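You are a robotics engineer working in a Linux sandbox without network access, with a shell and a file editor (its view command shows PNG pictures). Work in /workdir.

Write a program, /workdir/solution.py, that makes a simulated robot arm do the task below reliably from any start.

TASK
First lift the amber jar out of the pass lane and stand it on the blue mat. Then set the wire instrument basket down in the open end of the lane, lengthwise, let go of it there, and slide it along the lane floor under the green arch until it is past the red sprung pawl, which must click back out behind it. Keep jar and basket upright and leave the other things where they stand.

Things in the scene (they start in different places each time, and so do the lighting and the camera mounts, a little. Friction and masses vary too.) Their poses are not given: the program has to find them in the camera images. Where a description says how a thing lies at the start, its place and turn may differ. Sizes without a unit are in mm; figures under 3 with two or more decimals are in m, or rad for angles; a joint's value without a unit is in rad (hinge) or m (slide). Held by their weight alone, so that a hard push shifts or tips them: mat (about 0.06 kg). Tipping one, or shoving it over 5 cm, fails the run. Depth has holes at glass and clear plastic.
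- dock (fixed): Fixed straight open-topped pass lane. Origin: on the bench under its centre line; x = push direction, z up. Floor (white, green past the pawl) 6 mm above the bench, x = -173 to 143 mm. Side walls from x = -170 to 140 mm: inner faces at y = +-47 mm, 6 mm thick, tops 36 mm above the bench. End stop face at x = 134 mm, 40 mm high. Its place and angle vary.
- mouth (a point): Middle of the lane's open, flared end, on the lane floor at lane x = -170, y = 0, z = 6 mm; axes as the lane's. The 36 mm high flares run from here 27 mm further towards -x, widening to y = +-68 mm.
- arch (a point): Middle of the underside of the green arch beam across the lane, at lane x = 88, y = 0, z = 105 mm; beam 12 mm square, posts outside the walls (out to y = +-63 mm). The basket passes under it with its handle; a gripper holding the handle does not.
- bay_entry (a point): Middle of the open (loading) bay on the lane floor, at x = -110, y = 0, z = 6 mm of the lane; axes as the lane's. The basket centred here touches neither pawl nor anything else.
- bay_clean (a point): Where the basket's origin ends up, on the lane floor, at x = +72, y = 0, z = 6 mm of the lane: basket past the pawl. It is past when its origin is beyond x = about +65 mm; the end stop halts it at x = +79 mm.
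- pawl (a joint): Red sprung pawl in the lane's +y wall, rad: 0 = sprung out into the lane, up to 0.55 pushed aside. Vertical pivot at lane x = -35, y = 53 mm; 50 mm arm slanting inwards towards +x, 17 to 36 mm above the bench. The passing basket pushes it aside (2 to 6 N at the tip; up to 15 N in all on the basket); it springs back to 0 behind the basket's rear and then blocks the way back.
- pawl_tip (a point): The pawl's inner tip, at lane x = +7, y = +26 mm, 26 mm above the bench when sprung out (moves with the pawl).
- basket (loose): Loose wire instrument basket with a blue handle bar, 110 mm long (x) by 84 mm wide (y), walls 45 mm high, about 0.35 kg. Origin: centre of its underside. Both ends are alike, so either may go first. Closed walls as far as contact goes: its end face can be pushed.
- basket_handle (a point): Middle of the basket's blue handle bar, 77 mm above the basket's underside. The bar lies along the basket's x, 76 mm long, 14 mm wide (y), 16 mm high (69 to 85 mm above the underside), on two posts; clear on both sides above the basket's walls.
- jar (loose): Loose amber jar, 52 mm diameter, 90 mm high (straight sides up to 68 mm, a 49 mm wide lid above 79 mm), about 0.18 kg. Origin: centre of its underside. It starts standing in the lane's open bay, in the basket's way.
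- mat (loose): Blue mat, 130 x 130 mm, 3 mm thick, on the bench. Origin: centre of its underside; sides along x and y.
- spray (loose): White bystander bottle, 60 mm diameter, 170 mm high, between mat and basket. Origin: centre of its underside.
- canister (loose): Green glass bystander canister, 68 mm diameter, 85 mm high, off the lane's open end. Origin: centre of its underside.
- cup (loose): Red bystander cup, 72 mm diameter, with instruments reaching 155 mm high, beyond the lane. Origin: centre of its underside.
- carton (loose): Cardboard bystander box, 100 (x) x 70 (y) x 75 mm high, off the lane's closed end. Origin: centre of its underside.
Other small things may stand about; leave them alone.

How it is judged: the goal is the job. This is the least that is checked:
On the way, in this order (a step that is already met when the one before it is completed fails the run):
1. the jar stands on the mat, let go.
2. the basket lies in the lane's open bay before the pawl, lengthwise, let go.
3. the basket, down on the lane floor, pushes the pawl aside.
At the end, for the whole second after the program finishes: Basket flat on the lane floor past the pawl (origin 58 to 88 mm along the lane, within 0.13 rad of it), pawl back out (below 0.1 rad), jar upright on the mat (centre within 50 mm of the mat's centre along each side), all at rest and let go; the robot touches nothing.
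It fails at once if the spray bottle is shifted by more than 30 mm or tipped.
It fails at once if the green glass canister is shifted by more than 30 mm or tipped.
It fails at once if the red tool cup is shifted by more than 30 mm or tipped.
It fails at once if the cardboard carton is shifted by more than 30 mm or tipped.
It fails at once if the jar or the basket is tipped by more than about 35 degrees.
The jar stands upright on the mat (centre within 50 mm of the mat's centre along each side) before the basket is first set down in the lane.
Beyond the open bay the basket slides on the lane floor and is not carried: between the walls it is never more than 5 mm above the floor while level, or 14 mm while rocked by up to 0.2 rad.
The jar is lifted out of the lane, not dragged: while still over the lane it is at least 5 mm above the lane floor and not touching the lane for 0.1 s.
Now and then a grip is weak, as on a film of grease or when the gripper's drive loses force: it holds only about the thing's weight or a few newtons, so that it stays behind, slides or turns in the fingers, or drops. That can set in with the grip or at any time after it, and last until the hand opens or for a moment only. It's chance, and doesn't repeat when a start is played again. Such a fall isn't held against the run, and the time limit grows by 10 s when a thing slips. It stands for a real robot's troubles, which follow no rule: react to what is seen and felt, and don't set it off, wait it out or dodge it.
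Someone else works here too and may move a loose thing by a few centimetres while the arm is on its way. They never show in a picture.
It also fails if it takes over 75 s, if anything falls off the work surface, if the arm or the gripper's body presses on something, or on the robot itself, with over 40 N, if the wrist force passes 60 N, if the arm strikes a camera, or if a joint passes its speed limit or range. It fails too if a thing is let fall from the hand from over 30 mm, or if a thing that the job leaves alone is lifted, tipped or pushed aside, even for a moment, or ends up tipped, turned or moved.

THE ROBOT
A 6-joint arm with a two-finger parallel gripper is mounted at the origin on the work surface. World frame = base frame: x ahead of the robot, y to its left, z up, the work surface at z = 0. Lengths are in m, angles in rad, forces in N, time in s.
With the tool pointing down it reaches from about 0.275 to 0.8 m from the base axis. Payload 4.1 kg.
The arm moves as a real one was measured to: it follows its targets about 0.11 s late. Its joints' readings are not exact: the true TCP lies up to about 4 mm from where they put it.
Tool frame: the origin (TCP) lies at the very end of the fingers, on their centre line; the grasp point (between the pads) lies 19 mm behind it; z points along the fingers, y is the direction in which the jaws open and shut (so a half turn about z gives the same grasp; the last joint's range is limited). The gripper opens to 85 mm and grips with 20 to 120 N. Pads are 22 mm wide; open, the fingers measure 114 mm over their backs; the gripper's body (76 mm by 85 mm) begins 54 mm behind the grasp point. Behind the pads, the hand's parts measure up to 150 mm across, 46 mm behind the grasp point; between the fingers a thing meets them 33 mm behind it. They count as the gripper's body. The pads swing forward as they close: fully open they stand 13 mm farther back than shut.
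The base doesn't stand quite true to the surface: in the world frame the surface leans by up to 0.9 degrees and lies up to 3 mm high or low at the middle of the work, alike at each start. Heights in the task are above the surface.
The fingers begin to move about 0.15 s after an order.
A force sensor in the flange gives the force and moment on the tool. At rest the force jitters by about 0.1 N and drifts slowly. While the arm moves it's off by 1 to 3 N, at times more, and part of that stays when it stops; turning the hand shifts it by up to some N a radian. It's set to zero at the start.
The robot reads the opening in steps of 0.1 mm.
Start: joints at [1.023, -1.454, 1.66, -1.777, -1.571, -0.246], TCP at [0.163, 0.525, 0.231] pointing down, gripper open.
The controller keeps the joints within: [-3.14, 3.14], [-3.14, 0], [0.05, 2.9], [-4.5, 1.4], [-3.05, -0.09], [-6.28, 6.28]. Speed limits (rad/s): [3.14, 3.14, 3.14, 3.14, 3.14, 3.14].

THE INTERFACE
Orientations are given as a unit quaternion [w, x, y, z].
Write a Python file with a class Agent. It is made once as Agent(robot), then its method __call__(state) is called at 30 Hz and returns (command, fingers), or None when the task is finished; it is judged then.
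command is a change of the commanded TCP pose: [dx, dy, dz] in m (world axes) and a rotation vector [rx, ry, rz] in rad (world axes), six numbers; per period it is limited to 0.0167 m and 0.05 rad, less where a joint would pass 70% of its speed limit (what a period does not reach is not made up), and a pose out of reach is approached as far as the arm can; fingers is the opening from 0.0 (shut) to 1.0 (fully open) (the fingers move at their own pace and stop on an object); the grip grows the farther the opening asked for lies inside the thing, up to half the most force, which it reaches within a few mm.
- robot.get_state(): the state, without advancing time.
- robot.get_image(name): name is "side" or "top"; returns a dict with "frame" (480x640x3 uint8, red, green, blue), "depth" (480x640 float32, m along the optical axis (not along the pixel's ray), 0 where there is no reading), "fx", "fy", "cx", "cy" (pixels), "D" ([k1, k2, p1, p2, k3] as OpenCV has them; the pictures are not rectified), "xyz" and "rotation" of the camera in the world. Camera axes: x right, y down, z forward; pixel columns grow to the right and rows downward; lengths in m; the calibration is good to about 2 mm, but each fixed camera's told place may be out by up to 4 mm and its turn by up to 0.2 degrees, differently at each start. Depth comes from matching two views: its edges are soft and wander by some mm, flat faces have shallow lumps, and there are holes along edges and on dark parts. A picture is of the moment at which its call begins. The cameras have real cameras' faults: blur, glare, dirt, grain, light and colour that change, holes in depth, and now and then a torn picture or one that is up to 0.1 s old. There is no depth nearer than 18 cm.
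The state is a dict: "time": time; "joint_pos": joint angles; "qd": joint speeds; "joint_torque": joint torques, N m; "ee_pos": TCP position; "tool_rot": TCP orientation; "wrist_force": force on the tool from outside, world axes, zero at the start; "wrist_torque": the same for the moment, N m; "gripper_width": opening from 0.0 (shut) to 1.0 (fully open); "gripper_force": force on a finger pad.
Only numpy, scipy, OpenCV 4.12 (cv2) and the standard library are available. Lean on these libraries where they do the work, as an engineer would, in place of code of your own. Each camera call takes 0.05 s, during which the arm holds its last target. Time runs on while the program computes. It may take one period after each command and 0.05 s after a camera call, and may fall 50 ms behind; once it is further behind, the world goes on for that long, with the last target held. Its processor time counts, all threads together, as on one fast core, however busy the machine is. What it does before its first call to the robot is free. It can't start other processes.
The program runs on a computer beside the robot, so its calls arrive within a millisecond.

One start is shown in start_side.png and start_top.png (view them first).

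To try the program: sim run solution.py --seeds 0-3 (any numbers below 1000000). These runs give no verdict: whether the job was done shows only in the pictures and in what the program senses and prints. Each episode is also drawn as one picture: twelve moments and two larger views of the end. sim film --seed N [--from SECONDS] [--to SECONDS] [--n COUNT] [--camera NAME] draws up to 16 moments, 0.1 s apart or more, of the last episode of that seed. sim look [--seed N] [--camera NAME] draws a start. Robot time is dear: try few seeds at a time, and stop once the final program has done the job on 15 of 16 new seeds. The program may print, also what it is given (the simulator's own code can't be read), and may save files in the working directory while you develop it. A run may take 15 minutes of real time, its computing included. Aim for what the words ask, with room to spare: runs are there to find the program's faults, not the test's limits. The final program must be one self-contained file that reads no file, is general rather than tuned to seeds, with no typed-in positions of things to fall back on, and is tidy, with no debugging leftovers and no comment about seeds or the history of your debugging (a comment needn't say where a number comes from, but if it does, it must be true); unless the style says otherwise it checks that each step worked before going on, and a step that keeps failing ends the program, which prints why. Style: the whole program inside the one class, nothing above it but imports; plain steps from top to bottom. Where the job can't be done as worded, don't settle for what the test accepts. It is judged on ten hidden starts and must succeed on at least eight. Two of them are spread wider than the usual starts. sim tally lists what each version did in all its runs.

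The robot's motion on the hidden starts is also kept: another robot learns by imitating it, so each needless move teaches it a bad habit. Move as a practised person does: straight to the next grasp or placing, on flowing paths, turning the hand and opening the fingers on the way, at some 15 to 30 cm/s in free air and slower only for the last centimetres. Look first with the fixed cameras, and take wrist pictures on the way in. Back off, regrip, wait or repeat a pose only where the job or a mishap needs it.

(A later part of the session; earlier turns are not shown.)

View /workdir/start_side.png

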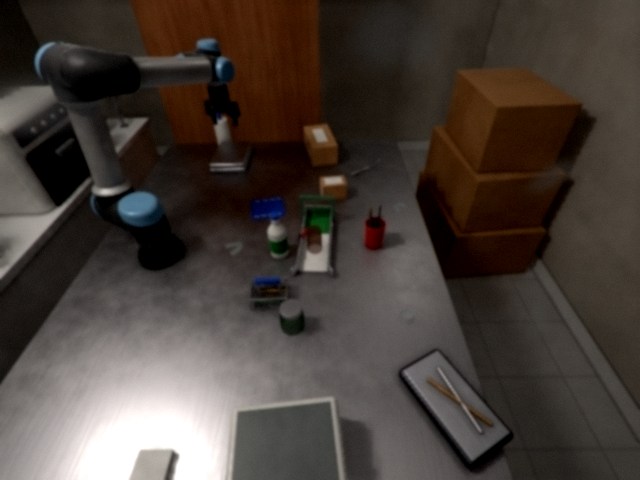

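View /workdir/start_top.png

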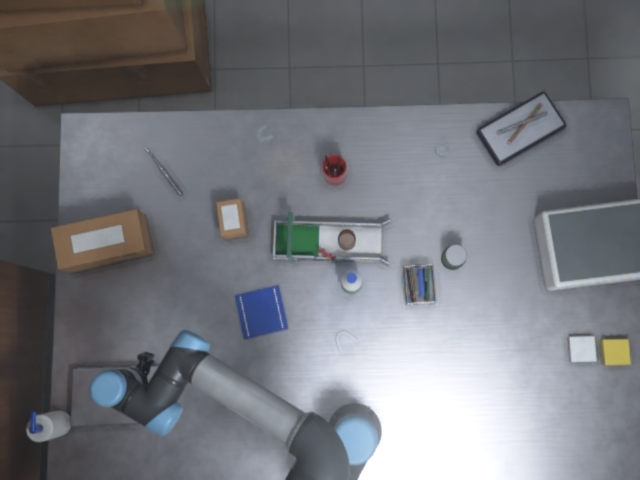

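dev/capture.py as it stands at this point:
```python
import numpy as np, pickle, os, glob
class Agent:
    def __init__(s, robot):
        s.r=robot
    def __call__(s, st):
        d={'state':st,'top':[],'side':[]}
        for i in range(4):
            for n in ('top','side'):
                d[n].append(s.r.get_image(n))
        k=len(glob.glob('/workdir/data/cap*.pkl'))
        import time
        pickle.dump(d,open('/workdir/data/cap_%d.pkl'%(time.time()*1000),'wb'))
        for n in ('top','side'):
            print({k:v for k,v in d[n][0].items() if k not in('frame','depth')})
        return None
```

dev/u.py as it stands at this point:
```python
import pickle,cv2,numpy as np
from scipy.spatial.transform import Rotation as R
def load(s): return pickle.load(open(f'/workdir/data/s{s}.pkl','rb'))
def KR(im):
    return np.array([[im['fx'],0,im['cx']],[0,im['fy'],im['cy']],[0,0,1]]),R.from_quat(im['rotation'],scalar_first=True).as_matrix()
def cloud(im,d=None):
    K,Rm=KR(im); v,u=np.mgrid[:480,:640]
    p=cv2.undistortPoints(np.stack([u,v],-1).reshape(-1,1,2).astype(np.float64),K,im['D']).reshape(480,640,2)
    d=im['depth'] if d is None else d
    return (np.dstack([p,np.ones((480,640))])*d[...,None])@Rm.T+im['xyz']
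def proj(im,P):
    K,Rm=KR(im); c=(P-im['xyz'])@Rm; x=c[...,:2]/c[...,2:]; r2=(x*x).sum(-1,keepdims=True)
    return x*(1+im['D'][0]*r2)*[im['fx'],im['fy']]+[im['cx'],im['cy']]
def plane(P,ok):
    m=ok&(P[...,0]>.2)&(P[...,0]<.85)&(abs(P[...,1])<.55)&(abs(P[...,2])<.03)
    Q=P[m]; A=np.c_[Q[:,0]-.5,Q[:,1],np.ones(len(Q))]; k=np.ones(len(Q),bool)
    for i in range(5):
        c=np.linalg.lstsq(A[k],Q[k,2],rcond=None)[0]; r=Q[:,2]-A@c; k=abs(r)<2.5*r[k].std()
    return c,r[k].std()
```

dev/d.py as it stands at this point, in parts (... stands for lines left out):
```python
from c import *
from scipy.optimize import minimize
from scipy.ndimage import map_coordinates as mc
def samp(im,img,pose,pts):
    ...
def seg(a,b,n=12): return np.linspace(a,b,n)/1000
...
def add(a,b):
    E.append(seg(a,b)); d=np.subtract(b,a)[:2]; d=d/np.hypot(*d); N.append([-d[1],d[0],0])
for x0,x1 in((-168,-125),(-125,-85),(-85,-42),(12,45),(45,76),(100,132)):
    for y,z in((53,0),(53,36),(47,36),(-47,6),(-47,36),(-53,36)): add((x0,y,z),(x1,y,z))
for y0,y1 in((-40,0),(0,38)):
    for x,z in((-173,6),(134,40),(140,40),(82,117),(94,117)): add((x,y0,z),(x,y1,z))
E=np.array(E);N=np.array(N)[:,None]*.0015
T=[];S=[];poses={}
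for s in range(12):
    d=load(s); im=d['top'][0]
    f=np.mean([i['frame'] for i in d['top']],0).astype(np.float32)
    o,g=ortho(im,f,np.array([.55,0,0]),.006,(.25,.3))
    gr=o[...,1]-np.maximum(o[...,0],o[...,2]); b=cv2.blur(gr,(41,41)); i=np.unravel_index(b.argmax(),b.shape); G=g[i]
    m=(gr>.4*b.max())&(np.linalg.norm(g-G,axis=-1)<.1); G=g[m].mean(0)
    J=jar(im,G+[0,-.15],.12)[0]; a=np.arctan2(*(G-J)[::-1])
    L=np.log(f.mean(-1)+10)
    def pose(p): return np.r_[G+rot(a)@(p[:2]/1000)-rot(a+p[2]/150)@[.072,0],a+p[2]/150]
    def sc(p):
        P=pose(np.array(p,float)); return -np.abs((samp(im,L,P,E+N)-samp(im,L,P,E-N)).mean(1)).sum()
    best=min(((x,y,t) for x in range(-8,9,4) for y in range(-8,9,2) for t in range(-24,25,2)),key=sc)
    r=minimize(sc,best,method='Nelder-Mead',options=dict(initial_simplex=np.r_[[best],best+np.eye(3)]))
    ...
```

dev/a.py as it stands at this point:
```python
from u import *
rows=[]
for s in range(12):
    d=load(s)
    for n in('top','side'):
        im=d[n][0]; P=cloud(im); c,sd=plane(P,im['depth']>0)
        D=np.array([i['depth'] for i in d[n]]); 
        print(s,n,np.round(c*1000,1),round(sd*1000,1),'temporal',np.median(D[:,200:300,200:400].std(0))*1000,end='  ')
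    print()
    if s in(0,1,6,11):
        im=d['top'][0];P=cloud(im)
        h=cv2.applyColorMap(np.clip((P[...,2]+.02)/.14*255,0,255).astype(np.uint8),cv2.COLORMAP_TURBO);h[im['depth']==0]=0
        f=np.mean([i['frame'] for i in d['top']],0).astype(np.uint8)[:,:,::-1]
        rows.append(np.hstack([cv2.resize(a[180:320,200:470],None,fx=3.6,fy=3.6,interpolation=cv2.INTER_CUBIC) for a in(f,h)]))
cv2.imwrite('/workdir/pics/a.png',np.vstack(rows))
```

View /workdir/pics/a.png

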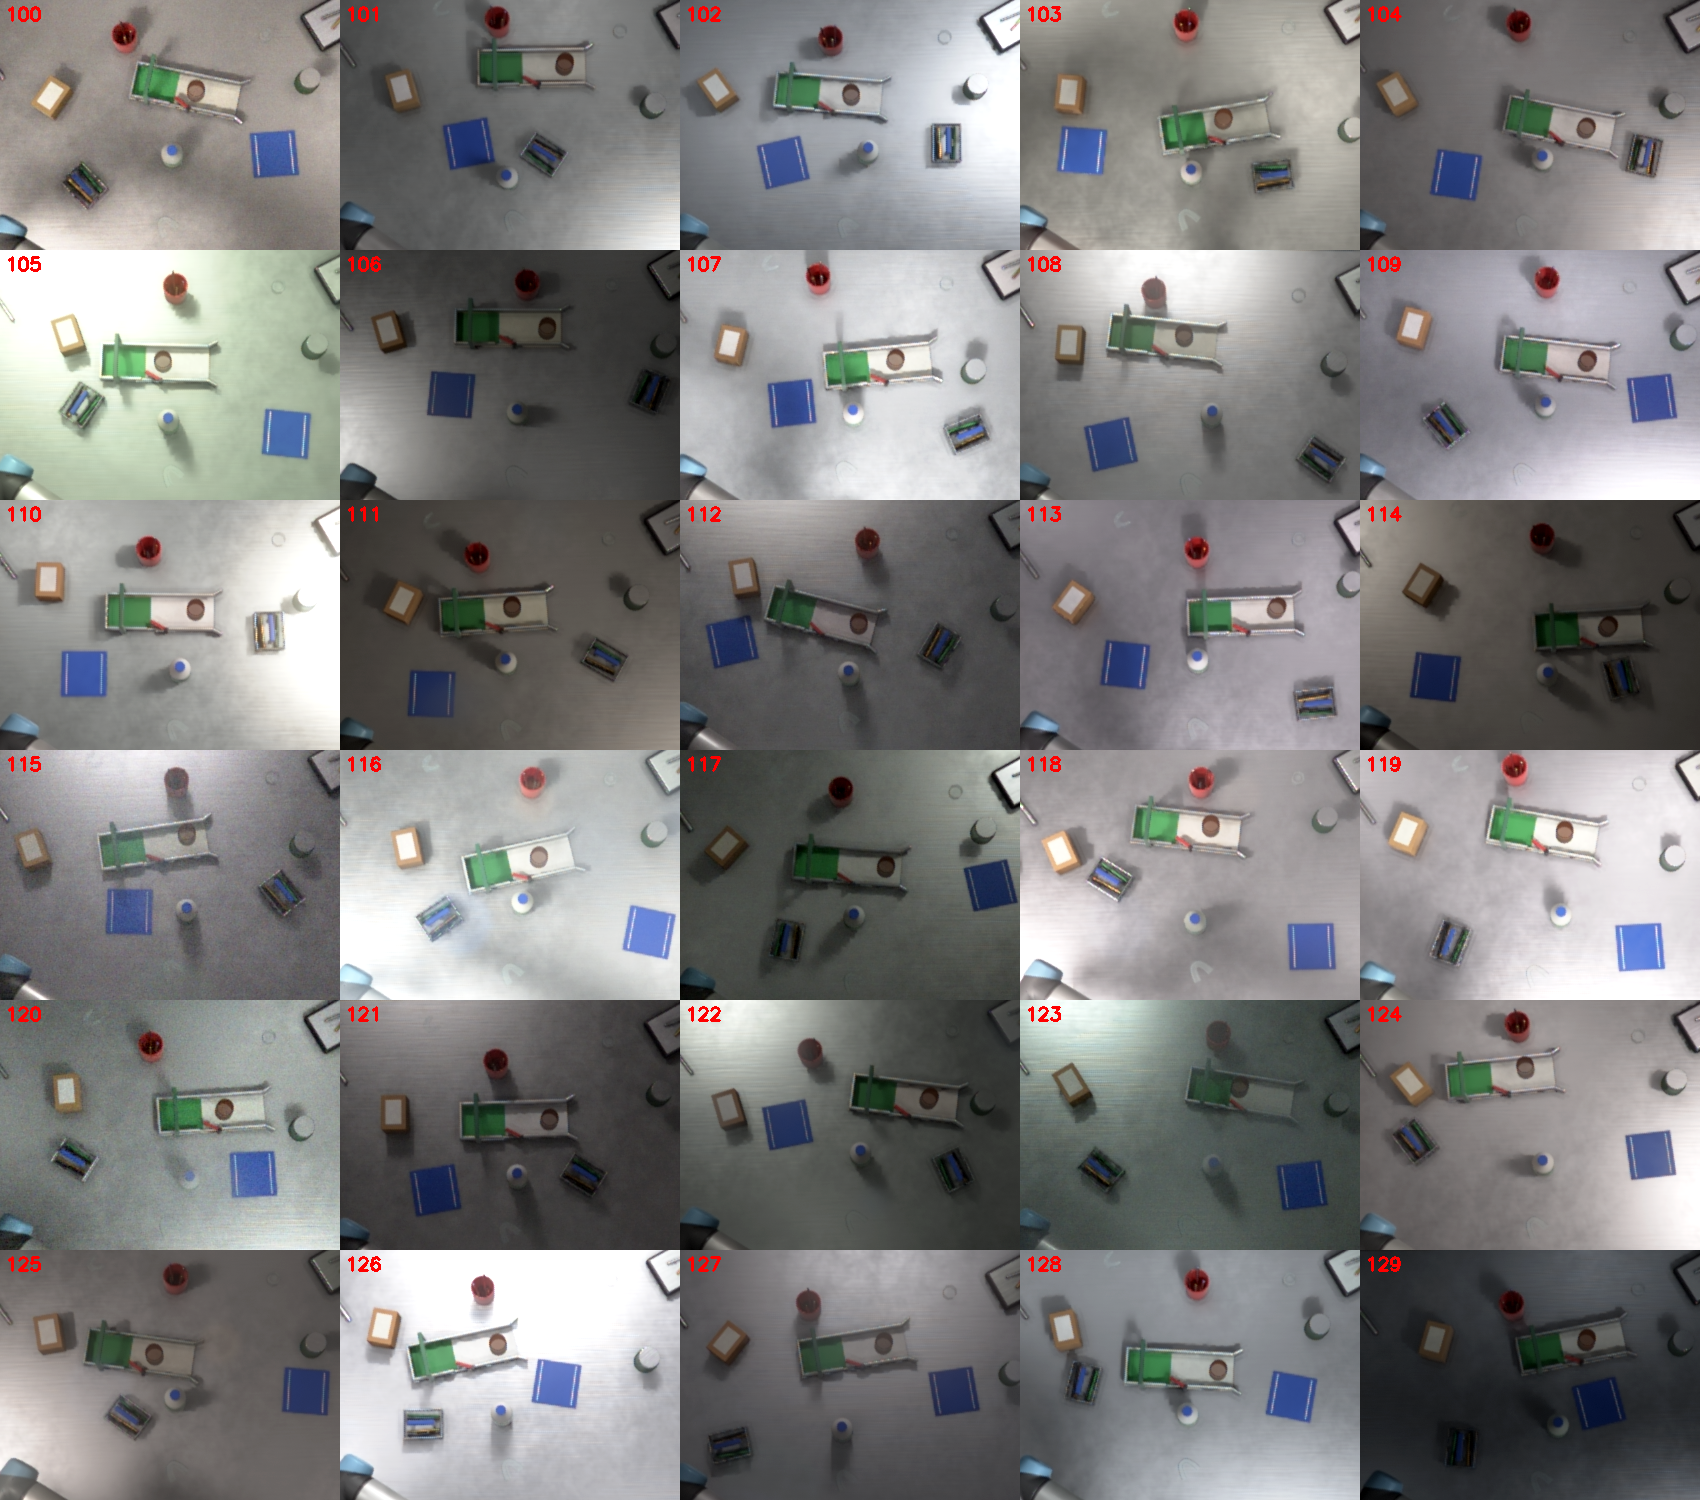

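```bash
cd /workdir; sed -i 's/range(4)/range(3)/' dev/capture.py; for s in 104 108 110 115 116 120 122 123 129; do sim run dev/capture.py --seeds $s >/dev/null; mv data/cap_*.pkl data/s$s.pkl; done
cat > dev/see.txt <<'E'
    # ------------------------------------------------------------------ seeing

    def picture(self, camera, count=1):
        """A picture with the camera's place corrected; several are merged against grain and holes."""
        shots = [self.robot.get_image(camera) for _ in range(count)]
        pic = dict(shots[0])
        if count > 1:
            pic["frame"] = sum(s["frame"].astype(np.float32) for s in shots) / count
            readings = sum((s["depth"] > 0).astype(np.float32) for s in shots)
            pic["depth"] = sum(s["depth"] for s in shots) / np.maximum(readings, 1)
        pic["xyz"] = pic["xyz"] + np.r_[self.camera_shift[camera], 0]
        pic["axes"] = Rotation.from_quat(pic["rotation"], scalar_first=True).as_matrix()
        return pic

    def project(self, pic, xy, height):
        """Pixels and depths of places at a height above the bench."""
        p = (np.concatenate([xy, (self.bench(xy) + height)[..., None]], -1) - pic["xyz"]) @ pic["axes"]
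        x, y = p[..., 0] / p[..., 2], p[..., 1] / p[..., 2]
        k1, k2, p1, p2, k3 = pic["D"]
        r2 = x * x + y * y
        gain = 1 + r2 * (k1 + r2 * (k2 + r2 * k3)) + 2 * (p1 * y + p2 * x)
        u, v = (x * gain + p2 * r2) * pic["fx"] + pic["cx"], (y * gain + p1 * r2) * pic["fy"] + pic["cy"]
        return np.stack([u, v], -1).astype(np.float32), p[..., 2]

    @staticmethod
    def grid(centre, reach, step):
        nx, ny = np.round(np.broadcast_to(reach, 2) / step).astype(int)
        return np.dstack(np.meshgrid(np.arange(-nx, nx + 1), np.arange(-ny, ny + 1))) * step + centre[:2]

    def colours(self, pic, xy, height):
        """Red, green and blue at a grid of places, balanced so that the bench is grey."""
        around = self.project(pic, self.grid(xy.mean((0, 1)), 0.2, 0.02), 0)[0]
        grey = np.median(cv2.remap(pic["frame"], around, None, cv2.INTER_LINEAR), (0, 1)) + 10
        rgb = cv2.remap(pic["frame"], self.project(pic, xy, height)[0], None, cv2.INTER_CUBIC)
        return cv2.split((rgb * (grey.mean() / grey)).astype(np.float32))

    def surfaces(self, pic, xy, height):
        """Place and height of what the camera's rays through a grid of places hit; NaN in holes."""
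        pixels, expected = self.project(pic, xy, height)
        depth = cv2.remap(pic["depth"], pixels, None, cv2.INTER_NEAREST)
        share = np.where(depth > 0, depth / expected, np.nan)
        eye = pic["xyz"]
        hit = eye[:2] + (xy - eye[:2]) * share[..., None]
        return hit, eye[2] + (self.bench(xy) + height - eye[2]) * share - self.bench(hit)

    def find_bench(self, pic):
        """Slopes and level of the bench as one camera sees it."""
        xy, height = self.surfaces(pic, self.grid(self.WORK_CENTRE, (0.3, 0.5), 0.008), 0)
        keep = near = np.abs(height) < 0.03
        terms = np.dstack([xy - self.WORK_CENTRE, np.ones_like(height)])
        for _ in range(4):
            plane = np.linalg.lstsq(terms[keep], height[keep], rcond=None)[0]
            error = height - terms @ plane
            keep = near & (np.abs(error) < 2.5 * error[keep].std())
        return self.plane + plane

    def find_jar(self, pic, near, reach, base):
        """Match the jar's outline to the hole it leaves in the depth. Its place, or None."""
        rim = np.array([self.turn(a)[:, 0] for a in np.linspace(0, 2 * np.pi, 24, endpoint=False)])
        place = near[:2]
        for span, step in ((reach, 0.003), (0.006, 0.0003)):
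            outline = np.vstack([self.project(pic, place + r * rim, base + h)[0]
                                 for r, h in ((0.026, 0), (0.026, 0.068), (0.0245, 0.09))])
            outline -= self.project(pic, place, base + 0.045)[0]
            fine = np.zeros((8 * 51, 8 * 51), np.float32)
            cv2.fillConvexPoly(fine, cv2.convexHull(np.round(8 * (outline + 25.5) - 0.5).astype(np.int32)), 1)
            inside = cv2.resize(fine, (51, 51), interpolation=cv2.INTER_AREA)
            around = cv2.dilate(inside, np.ones((5, 5))) - inside
            xy = self.grid(place, span, step)
            pixels = self.project(pic, xy, base + 0.045)[0]
            (u0, v0), (u1, v1) = np.maximum(pixels.min((0, 1)) - 30, 0).astype(int), pixels.max((0, 1)).astype(int) + 30
            holes = (pic["depth"][v0:v1, u0:u1] == 0).astype(np.float32)
            match = cv2.GaussianBlur(cv2.filter2D(holes, -1, inside / inside.sum() - around / around.sum()), (0, 0), 0.8)
            match = cv2.remap(match, pixels - np.float32([u0, v0]), None, cv2.INTER_CUBIC)
            place = xy.reshape(-1, 2)[match.argmax()]
        return place if match.max() > 0.58 else None

    def find_blue(self, pic, near, reach, height, size, slack):
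        """Pose of the blue patch at this height whose length and width fit best, or None."""
        xy = self.grid(near, reach, 0.002)
        red, green, blue = self.colours(pic, xy, height)
        blueness = cv2.GaussianBlur(blue - np.maximum(red, green), (0, 0), 1)
        labels, _ = ndimage.label(blueness > max(6, 0.2 * blueness.max()))
        best, least = None, 1
        for label, box in enumerate(ndimage.find_objects(labels), 1):
            patch = labels[box] == label
            if patch.sum() * 0.002 ** 2 < 0.5 * size[0] * size[1]:
                continue
            patch &= blueness[box] > 0.5 * np.percentile(blueness[box][patch], 85)
            patch = cv2.morphologyEx(np.pad(patch, 4).astype(np.uint8), cv2.MORPH_CLOSE, np.ones((7, 7)))[4:-4, 4:-4]
            pieces, _ = ndimage.label(patch)
            points = xy[box][pieces == np.bincount(pieces[pieces > 0]).argmax()]
            if len(points) < 20:
                continue
            spread, axes = np.linalg.eigh(np.cov(points.T))
            misfit = np.max(np.abs(np.sqrt(12 * np.abs(spread[::-1])) - size) / slack)
            on_arm = np.mean(self.surfaces(pic, points[None], height)[1] > height + 0.08) > 0.2
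            if misfit < least and not on_arm:
                best, least = np.r_[points.mean(0), np.arctan2(axes[1, 1], axes[0, 1])], misfit
        return best

    def find_mat(self, pic, near, reach):
        return self.find_blue(pic, near, reach, 0.003, (0.13, 0.13), (0.016, 0.016))

    def find_basket(self, pic, near, reach, base=0):
        return self.find_blue(pic, near, reach, base + 0.08, (0.076, 0.016), (0.009, 0.007))

    def find_spray(self, pic, near, reach):
        return self.find_blue(pic, near, reach, 0.165, (0.026, 0.025), (0.007, 0.007))

    def find_lane(self, pic):
        """The lane's pose and the jar's place in it, or None."""
        # The green floor and the jar give a rough pose.
        xy = self.grid(self.WORK_CENTRE, self.WORK_REACH, 0.004)
        red, green, blue = self.colours(pic, xy, self.FLOOR)
        greenness = green - np.maximum(red, blue)
        broad = cv2.blur(greenness, (21, 21))
        close = np.linalg.norm(xy - xy.reshape(-1, 2)[broad.argmax()], axis=-1) < 0.1
        clean = xy[close & (greenness >= 0.4 * broad.max())].mean(0)
        jar = self.find_jar(pic, clean, 0.24, self.FLOOR)
        if jar is None:
            return None
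        heading = np.arctan2(*(clean - jar)[::-1])

        # The wall tops are thin bright lines in any light, the pawl a red one.
        xy = self.grid(clean - self.turn(heading) @ (0.1, 0), 0.24, 0.0015)
        red, green, blue = self.colours(pic, xy, self.WALL)
        ridges = -ndimage.gaussian_laplace(np.log(np.maximum(red + green + blue, 0) + 30), 1.6)
        ridges = np.tanh(ridges / np.percentile(np.abs(ridges), 97))
        redness = cv2.GaussianBlur(red - green, (0, 0), 2)
        redness = np.clip(redness / max(np.percentile(redness, 99), 5), 0, 1)
        tops = np.vstack([np.linspace((0.137, -0.045), (0.137, 0.045), 20)]
                         + [np.linspace((-0.168, 0.05 * s), (0.135, 0.05 * s), 45) for s in (-1, 1)]
                         + [np.linspace((-0.173, 0.052 * s), (-0.195, 0.068 * s), 10) for s in (-1, 1)])
        pawl = np.linspace((-0.025, 0.0465), (0.004, 0.028), 6)

        def poses(trials):
            along, across, swing = np.atleast_2d(trials).T
            angle = heading + swing / 150
            middle = clean + np.c_[along, across] / 1000 @ self.turn(heading).T
            return np.c_[middle - 0.072 * np.c_[np.cos(angle), np.sin(angle)], angle]

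        def cost(trials):
            x, y, angle = poses(trials).T[..., None]
            total = 0
            for image, line, weight in ((ridges, tops, 1), (redness, pawl, 0.15)):
                at = (x + 1j * y + np.exp(1j * angle) * (line @ (1, 1j)) - xy[0, 0] @ (1, 1j)) / 0.0015
                total = total - weight * ndimage.map_coordinates(image, [at.imag, at.real], order=1).mean(1)
            return total

        trials = np.mgrid[-24:25:4, -10:15:2, -24:25:2].reshape(3, -1).T.astype(float)
        rough = trials[cost(trials).argmin()]
        fit = optimize.minimize(lambda trial: cost(trial)[0], rough, method="Nelder-Mead",
                                options={"initial_simplex": rough + np.eye(4, 3), "xatol": 0.05})
        self.dbg = fit.x, fit.fun
        return (poses(fit.x)[0], jar) if fit.fun < -0.25 else None

    def find_bystanders(self, pic):
        """Upright cylinders (x, y, radius, top) around whatever else stands on the bench."""
        xy = self.grid(self.WORK_CENTRE, self.WORK_REACH, 0.004)
        hit, height = self.surfaces(pic, xy, 0.08)
        red, green, _ = self.colours(pic, xy, 0.08)
        tall = height > 0.045
        tall &= (np.abs(self.local(self.lane, xy) + (0.02, 0)) > (0.17, 0.066)).any(-1)
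        tall &= (np.abs(self.local(self.basket, xy)) > (0.06, 0.047)).any(-1)
        tall = ndimage.binary_opening(ndimage.binary_closing(tall), iterations=2)
        labels, count = ndimage.label(tall)
        found = []
        for label in range(1, count + 1):
            patch = (labels == label) & np.isfinite(height)
            if patch.sum() < 20 or np.median(height[patch]) > 0.19:  # a speck, or the arm
                continue
            middle, radius = cv2.minEnclosingCircle(hit[patch].astype(np.float32))
            if self.spray is not None and np.linalg.norm(self.spray[:2] - middle) < 0.02:
                continue
            top = np.percentile(height[patch], 90) + 0.01
            if np.median(red[patch] / (green[patch] + 1)) > 1.5 or top > 0.125:  # thin tips do not show in the depth
                top = max(top, 0.165)
            found.append((*middle, radius, top))
        return found
E
cat > dev/t1.py <<'E'
from u import *
import time
src='''
import cv2
import numpy as np
from scipy import ndimage, optimize
from scipy.spatial.transform import Rotation
class Agent:
    WORK_CENTRE=np.array([.53,0]);WORK_REACH=(.36,.58);FLOOR=.006;WALL=.036
    def bench(self,xy): return (xy-self.WORK_CENTRE)@self.plane[:2]+self.plane[2]
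    @staticmethod
    def turn(a): return np.array([[np.cos(a),-np.sin(a)],[np.sin(a),np.cos(a)]])
    def local(self,p,xy): return (xy[...,:2]-p[:2])@self.turn(p[2])
'''+open('/workdir/dev/see.txt').read()
exec(src)
class Rb:
    def __init__(s,d): s.d=d; s.i={'top':0,'side':0}
    def get_image(s,n): s.i[n]+=1; return s.d[n][(s.i[n]-1)%len(s.d[n])]
T=[];np.set_printoptions(suppress=True,linewidth=200)
for s in list(range(12))+[104,108,110,115,116,120,122,123,129]:
    d=load(s);a=Agent();a.robot=Rb(d);a.plane=np.zeros(3);a.camera_shift={'top':np.zeros(2),'side':np.zeros(2)}
    t0=time.process_time()
    top,side=a.picture('top',3),a.picture('side',3)
    ps=a.find_bench(side);a.plane=.35*a.find_bench(top)+.65*ps;a.plane[2]=np.clip(a.plane[2],-.003,.003)
    L=a.find_lane(top)
    if L is None: print(s,'nolane',a.dbg);continue
    a.lane,J=L
    m,a.basket,a.spray=[f(top,a.WORK_CENTRE,a.WORK_REACH) for f in(a.find_mat,a.find_basket,a.find_spray)]
    by=a.find_bystanders(top);t1=time.process_time()-t0
    Js=a.find_jar(side,J,.025,.006)
    out=[]
    if Js is not None:
        sm=d['side'][0];C=np.concatenate([cloud(i)[i['depth']>0] for i in d['side']]); c,_=plane(cloud(sm),sm['depth']>0)
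        h=C[:,2]-c[0]*(C[:,0]-.5)-c[1]*C[:,1]-c[2]; q=a.local(a.lane,C[:,:2]-(Js-J))
        for x0,x1 in((-.165,-.06),(.02,.075)):
            k=(h>.02)&(h<.045)&(q[:,0]>x0)&(q[:,0]<x1)&(abs(abs(q[:,1])-.05)<.015)
            out.append(500*(q[k&(q[:,1]>0),1].mean()+q[k&(q[:,1]<0),1].mean()))
    sing=[a.picture('top') for i in range(3)]
    bs=[a.find_basket(p,a.basket,.11) for p in sing]; ms=[a.find_mat(p,m,.16) is not None for p in sing]
    print(s,'%.2fs'%t1,a.dbg[0].round(),round(a.dbg[1],2),'sidechk',np.round(out,1),'spray',None if a.spray is None else (a.local(a.lane,a.spray)*1000).round(),'mat',sum(ms),'bask',[None if b is None else (round(1000*np.hypot(*(b-a.basket)[:2]),1).item(),round(np.sin(b[2]-a.basket[2]),2).item()) for b in bs],'\n     ',(np.array(by)*1000).round().tolist())
    g=a.grid(np.zeros(2),(.22,.09),.0007)@a.turn(a.lane[2]).T+a.lane[:2]
    o=np.dstack(a.colours(top,g,.036)[::-1]);o=np.clip(o/np.percentile(o,99)*255,0,255).astype(np.uint8)
    for y in(-53,-47,47,53):
        for x in range(-170,141,31): cv2.circle(o,(round(x/.7+314),round(y/.7+129)),1,(0,0,255),-1)
    T.append(o)
while len(T)%3:T.append(T[0]*0)
cv2.imwrite('/workdir/pics/a.png',np.vstack([np.hstack(T[i:i+3]) for i in range(0,len(T),3)]))
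E
OMP_NUM_THREADS=1 python3 dev/t1.py
```

View /workdir/pics/a.png

```text
0 0.36s [16.  9.  5.] -0.85 sidechk [-0.6  0.5] spray [-45. 191.] mat 3 bask [(0.2, -0.0), (0.2, -0.0), (0.2, -0.0)] 
      [[491.0, -565.0, 113.0, 123.0], [856.0, -470.0, 13.0, 61.0], [557.0, -429.0, 38.0, 98.0], [787.0, 21.0, 34.0, 165.0], [668.0, 347.0, 55.0, 94.0]]
1 0.26s [-1.  7.  6.] -0.87 sidechk [-0.9 -1.5] spray [ 88. 167.] mat 3 bask [(0.1, -0.01), (0.1, -0.0), (0.2, -0.0)] 
      [[494.0, -571.0, 118.0, 118.0], [620.0, -397.0, 34.0, 89.0], [810.0, 82.0, 39.0, 165.0], [620.0, 416.0, 57.0, 83.0]]
2 0.26s [-0.  3.  8.] -0.74 sidechk [-1.4  3.3] spray [-99. 154.] mat 3 bask [(0.9, 0.01), (0.5, 0.0), (0.2, -0.01)] 
      [[498.0, -571.0, 111.0, 165.0], [863.0, -483.0, 68.0, 61.0], [626.0, -390.0, 38.0, 105.0], [749.0, 95.0, 41.0, 165.0], [607.0, 375.0, 58.0, 97.0]]
3 0.26s [1. 5. 1.] -0.83 sidechk [-1.4 -3.9] spray [104. 283.] mat 3 bask [(0.9, -0.0), (1.1, -0.0), (1.1, 0.0)] 
      [[488.0, -565.0, 105.0, 165.0], [576.0, -400.0, 39.0, 105.0], [808.0, 53.0, 25.0, 165.0], [762.0, 58.0, 13.0, 165.0], [589.0, 390.0, 58.0, 88.0]]
4 0.26s [-2.  7.  6.] -0.91 sidechk [-1.2 -0.9] spray [ -2. 209.] mat 3 bask [(0.4, -0.0), (0.2, 0.0), (0.2, -0.0)] 
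      [[489.0, -570.0, 109.0, 113.0], [621.0, -341.0, 33.0, 88.0], [825.0, 114.0, 16.0, 165.0], [633.0, 302.0, 59.0, 84.0], [532.0, 572.0, 16.0, 101.0]]
5 0.24s [-0.  5.  1.] -0.79 sidechk [] spray [-145.  114.] mat 3 bask [(0.5, 0.0), (0.4, 0.0), (0.3, 0.0)] 
      [[490.0, -573.0, 110.0, 116.0], [642.0, -403.0, 32.0, 90.0], [659.0, 341.0, 55.0, 80.0]]
6 0.27s [-2.  6.  9.] -0.81 sidechk [-1.6 -3.7] spray [-68. 115.] mat 3 bask [(0.4, 0.0), (0.1, 0.0), (0.6, -0.0)] 
      [[494.0, -572.0, 111.0, 112.0], [623.0, -425.0, 35.0, 103.0], [799.0, 98.0, 33.0, 165.0], [601.0, 350.0, 57.0, 86.0], [529.0, 575.0, 15.0, 93.0]]
7 0.27s [-2.  4. 12.] -0.9 sidechk [-0.5 -1.9] spray [ 19. 123.] mat 3 bask [(0.3, 0.0), (0.2, 0.0), (0.3, 0.0)] 
      [[495.0, -571.0, 115.0, 165.0], [866.0, -507.0, 58.0, 63.0], [591.0, -367.0, 33.0, 97.0], [789.0, 23.0, 35.0, 165.0], [616.0, 329.0, 58.0, 93.0], [522.0, 573.0, 13.0, 105.0]]
8 0.26s [-1.  5.  0.] -0.85 sidechk [-1.5 -1.4] spray [-137.  140.] mat 3 bask [(0.3, -0.0), (0.1, 0.0), (0.3, 0.0)] 
      [[489.0, -571.0, 113.0, 119.0], [629.0, -435.0, 32.0, 94.0], [806.0, 0.0, 33.0, 165.0], [771.0, 4.0, 17.0, 165.0], [631.0, 358.0, 58.0, 95.0]]
9 0.27s [ 1.  4. -5.] -0.78 sidechk [0.2 1.3] spray [ 12. 119.] mat 3 bask [(0.4, 0.0), (0.5, -0.01), (0.3, -0.0)] 
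      [[498.0, -565.0, 111.0, 165.0], [644.0, -393.0, 34.0, 100.0], [821.0, 125.0, 42.0, 165.0], [717.0, 357.0, 58.0, 97.0]]
10 0.27s [-1.  6. -7.] -0.89 sidechk [-2. -5.] spray [-111.  231.] mat 3 bask [(0.2, 0.0), (0.1, 0.0), (0.2, 0.0)] 
      [[489.0, -568.0, 109.0, 122.0], [616.0, -343.0, 34.0, 101.0], [798.0, 0.0, 33.0, 165.0], [640.0, 411.0, 57.0, 89.0]]
11 0.23s [-3.  6. -2.] -0.91 sidechk [-1.2 -2.2] spray [  9. 115.] mat 1 bask [(2.7, -0.0), (0.6, -0.0), (0.3, -0.0)] 
      [[488.0, -573.0, 108.0, 117.0], [665.0, -376.0, 33.0, 85.0], [799.0, 91.0, 31.0, 165.0], [674.0, 305.0, 56.0, 85.0]]
104 0.23s [-3.  3.  4.] -0.88 sidechk [-1.1 -0.8] spray [ 12. 114.] mat 3 bask [(0.2, 0.0), (0.0, 0.0), (0.1, 0.0)] 
      [[488.0, -571.0, 116.0, 121.0], [584.0, -398.0, 32.0, 89.0], [822.0, 49.0, 39.0, 165.0], [612.0, 394.0, 58.0, 86.0]]
108 0.23s [-1.  2. -5.] -0.92 sidechk [1.  2.1] spray [-181.  211.] mat 3 bask [(0.2, -0.0), (0.3, -0.0), (0.2, -0.0)] 
      [[489.0, -572.0, 113.0, 123.0], [596.0, -381.0, 33.0, 100.0], [817.0, 127.0, 23.0, 85.0], [629.0, 372.0, 53.0, 85.0], [530.0, 572.0, 14.0, 100.0]]
110 0.23s [-2.  3.  0.] -0.83 sidechk [-1.  -1.4] spray [-76. 171.] mat 3 bask [(0.8, 0.01), (0.8, 0.01), (0.6, 0.01)] 
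      [[481.0, -570.0, 115.0, 122.0], [609.0, -357.0, 34.0, 96.0], [752.0, 104.0, 44.0, 165.0], [667.0, 382.0, 60.0, 92.0], [532.0, 576.0, 38.0, 107.0]]
115 0.22s [-2.  1. -7.] -0.94 sidechk [-1.2 -1.2] spray [-81. 209.] mat 3 bask [(0.2, 0.01), (0.3, -0.01), (0.4, 0.01)] 
      [[498.0, -569.0, 114.0, 124.0], [868.0, -513.0, 26.0, 60.0], [605.0, -357.0, 36.0, 106.0], [792.0, -4.0, 39.0, 81.0], [600.0, 413.0, 58.0, 90.0], [534.0, 575.0, 11.0, 105.0]]
116 0.23s [1. 5. 5.] -0.92 sidechk [-2.3 -1.4] spray [ -0. 117.] mat 3 bask [(0.5, 0.01), (0.3, -0.01), (0.2, 0.01)] 
      [[489.0, -569.0, 110.0, 118.0], [630.0, -400.0, 33.0, 80.0], [806.0, -59.0, 28.0, 165.0], [607.0, 315.0, 51.0, 83.0]]
120 0.23s [0. 5. 3.] -0.87 sidechk [-2.5 -1.4] spray [ 64. 190.] mat 3 bask [(0.5, 0.01), (0.0, 0.01), (0.1, -0.0)] 
      [[498.0, -575.0, 106.0, 114.0], [525.0, -378.0, 32.0, 93.0], [798.0, 57.0, 24.0, 165.0], [641.0, 298.0, 54.0, 85.0], [531.0, 573.0, 13.0, 99.0]]
122 0.23s [1. 5. 3.] -0.89 sidechk [-1.2 -0.7] spray [ 89. 183.] mat 3 bask [(0.1, 0.0), (0.0, 0.01), (0.2, 0.0)] 
      [[479.0, -566.0, 107.0, 118.0], [575.0, -358.0, 31.0, 94.0], [751.0, 140.0, 35.0, 81.0], [705.0, 134.0, 12.0, 67.0], [572.0, 380.0, 59.0, 85.0]]
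123 0.23s [  3.   1. -17.] -0.92 sidechk [-0.3  0.5] spray [ 29. 229.] mat 3 bask [(0.9, -0.0), (0.6, 0.0), (0.2, -0.01)] 
      [[500.0, -576.0, 112.0, 124.0], [605.0, -405.0, 34.0, 103.0], [806.0, -61.0, 45.0, 85.0], [654.0, 363.0, 60.0, 96.0]]
129 0.24s [-0.  6.  2.] -0.86 sidechk [-2.1 -2.3] spray [ 69. 221.] mat 3 bask [(0.4, -0.0), (0.2, -0.0), (0.3, -0.0)] 
      [[491.0, -569.0, 116.0, 124.0], [630.0, -395.0, 32.0, 89.0], [766.0, 87.0, 26.0, 165.0], [727.0, 91.0, 23.0, 165.0], [656.0, 315.0, 53.0, 86.0]]
```

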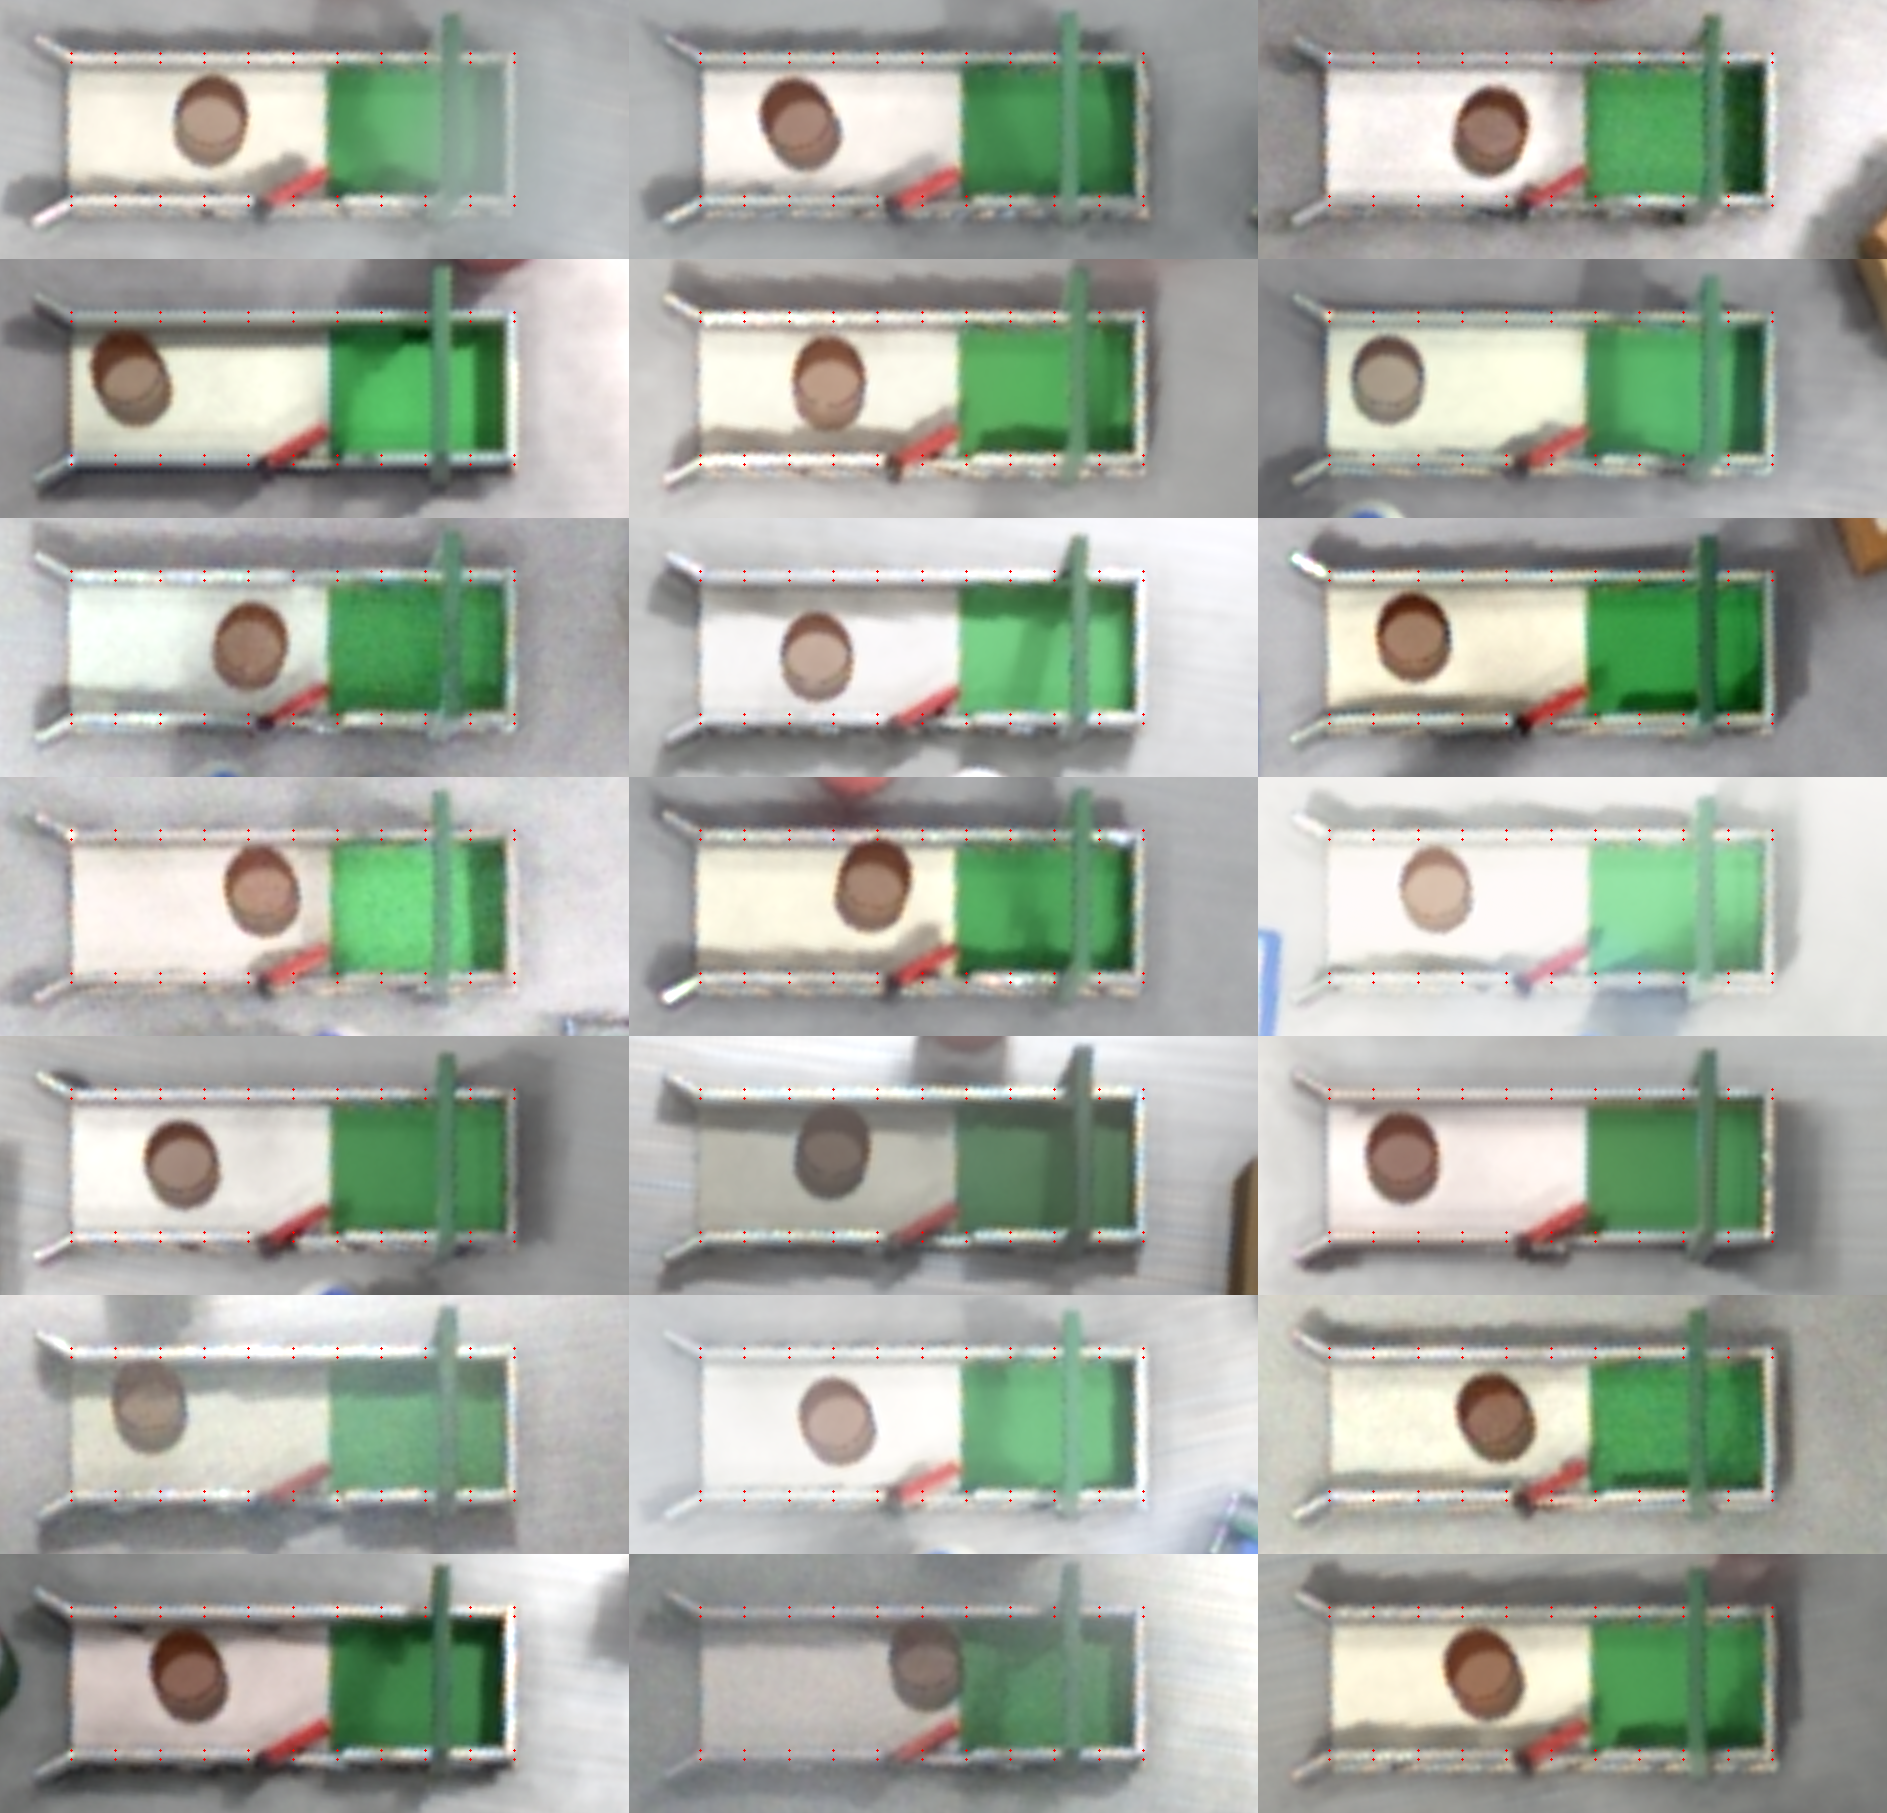

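```bash
cd /workdir; python3 - <<'E'
s=open('dev/t1.py').read()
s=s[:s.index("    by=a.find_by")]+'''
    Js=a.find_jar(side,J,.025,.006)
    if Js is not None: a.camera_shift['side']=J-Js
    res=[];ims=[]
    for i in range(3):
        p=a.picture('side'); xy=a.grid(a.basket,.1,.002)
        hit,h=a.surfaces(p,xy,.08); h=h-(ps[2]-a.plane[2])
        r,g,b=a.colours(p,xy,.078); bl=cv2.GaussianBlur(b-np.maximum(r,g),(0,0),1)
        if i==0: ims=[cv2.applyColorMap(np.clip(np.nan_to_num(h)/.12*255,0,255).astype(np.uint8),cv2.COLORMAP_TURBO)*np.isfinite(h)[...,None].astype(np.uint8),cv2.cvtColor(np.clip(bl/max(bl.max(),8)*255,0,255).astype(np.uint8),8)]
        m=(h>.058)&(h<.105)
        l,n=ndimage.label(ndimage.binary_dilation(m,iterations=2)); best=None
        for k in range(1,n+1):
            pts=hit[m&(l==k)]
            if len(pts)<60: continue
            w,v=np.linalg.eigh(np.cov(pts.T)); sz=np.sqrt(12*w[::-1])
            if np.hypot(*(pts.mean(0)-a.basket[:2]))<.04: best=np.r_[a.local(a.basket,pts.mean(0))*1000,100*np.tan(np.arctan2(v[1,1],v[0,1])-a.basket[2]),sz*1000].round().astype(int).tolist()
        res.append(best)
    print(s,a.basket.round(2),res)
    T.append(cv2.resize(np.hstack(ims),None,fx=2.2,fy=2.2,interpolation=0))
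cv2.imwrite('/workdir/pics/a.png',np.vstack([np.hstack(T[i:i+3]) for i in range(0,len(T),3)]))
'''
open('dev/t2.py','w').write(s)
E
python3 dev/t2.py
```

View /workdir/pics/a.png

```text
0 [0.5  0.22 1.57] [[-5, -3, 4, 63, 9], [-4, 2, 7, 56, 9], [6, -2, 6, 91, 8]]
1 [0.5  0.25 2.43] [[4, -5, 1, 75, 25], [10, -3, -6, 73, 31], [0, -5, -9, 87, 25]]
2 [ 0.49 -0.26  1.53] [[6, -2, -3, 77, 15], [2, 0, -1, 83, 14], [0, -1, -2, 77, 13]]
3 [0.4  0.28 2.2 ] [[-3, -8, -3, 50, 19], [18, -2, -29, 28, 6], [6, -7, -13, 77, 20]]
4 [ 0.37 -0.27  2.5 ] [[-2, 3, -5, 73, 18], [-3, 3, -3, 84, 20], [-3, 2, -3, 84, 19]]
5 [ 0.47 -0.36  2.52] [[-4, 3, -1, 80, 15], [0, 2, -1, 78, 18], [-1, 4, 0, 75, 15]]
6 [0.41 0.15 2.04] [[21, -2, -20, 64, 13], [21, -1, -26, 67, 13], None]
7 [ 0.49 -0.3   2.72] [[-1, 1, -3, 76, 23], [-2, 2, 3, 75, 18], [-2, 1, -3, 80, 23]]
8 [0.36 0.25 1.89] [[-3, -1, 12, 76, 10], [2, -1, 0, 78, 13], [4, -6, 3, 97, 9]]
9 [0.43 0.19 1.7 ] [[1, 4, 4, 82, 11], [3, 3, 1, 87, 15], [0, 2, 2, 77, 13]]
10 [ 0.4   0.26 -2.84] [[-23, -2, 147, 36, 9], [-10, 1, -19, 51, 31], [-16, -6, 150, 42, 29]]
11 [0.41 0.34 1.15] [[4, -1, 5, 75, 18], [5, -1, -2, 75, 18], [6, 1, 0, 72, 22]]
104 [ 0.44 -0.32  2.91] [[4, 3, -4, 76, 22], [3, 3, 5, 70, 23], [6, 2, -2, 76, 26]]
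108 [ 0.33 -0.35  0.98] [[-4, -2, -1, 76, 21], [-3, -2, 5, 82, 22], [0, -2, 1, 80, 25]]
110 [ 0.52 -0.25 -3.08] [[5, -1, 4, 74, 30], [2, -2, -1, 79, 31], [3, 0, -3, 71, 25]]
115 [ 0.46 -0.29 -2.5 ] [[1, -1, 0, 78, 28], [2, 1, 7, 77, 20], [3, 0, 0, 76, 25]]
116 [0.41 0.22 2.12] [[-3, 0, 4, 75, 18], [9, 0, -6, 58, 13], [-11, 2, -1, 54, 19]]
120 [0.45 0.28 1.01] [[36, 9, 167, 33, 9], [5, 5, 17, 72, 23], [10, 2, 3, 75, 18]]
122 [ 0.38 -0.26 -2.75] [[4, 1, 0, 71, 24], [3, 3, 7, 72, 21], [5, 1, -4, 68, 27]]
123 [0.41 0.28 0.89] [[5, 7, -8, 85, 33], [8, 3, 9, 84, 23], [9, 3, 9, 87, 32]]
129 [0.34 0.24 3.04] [[0, -7, -9, 75, 33], [-2, -6, 5, 71, 26], [-2, -5, -19, 82, 35]]
```

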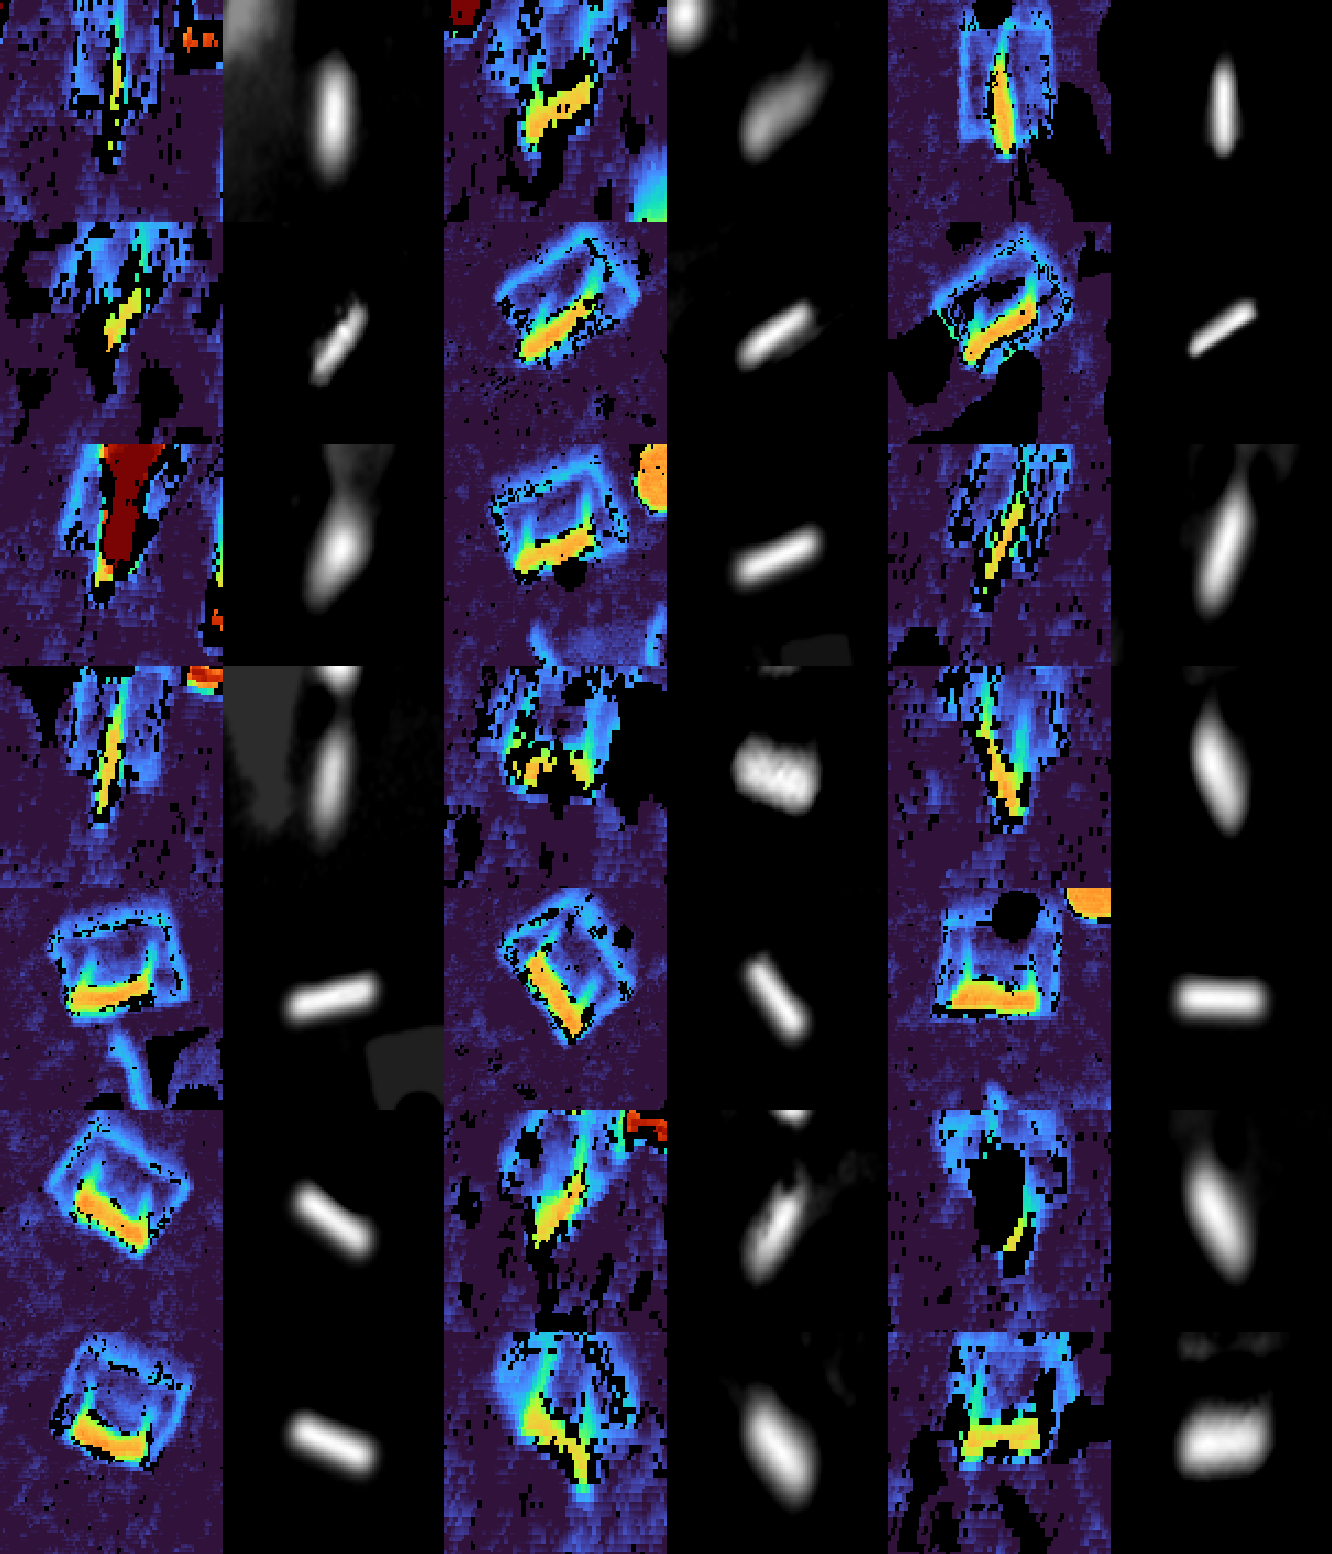

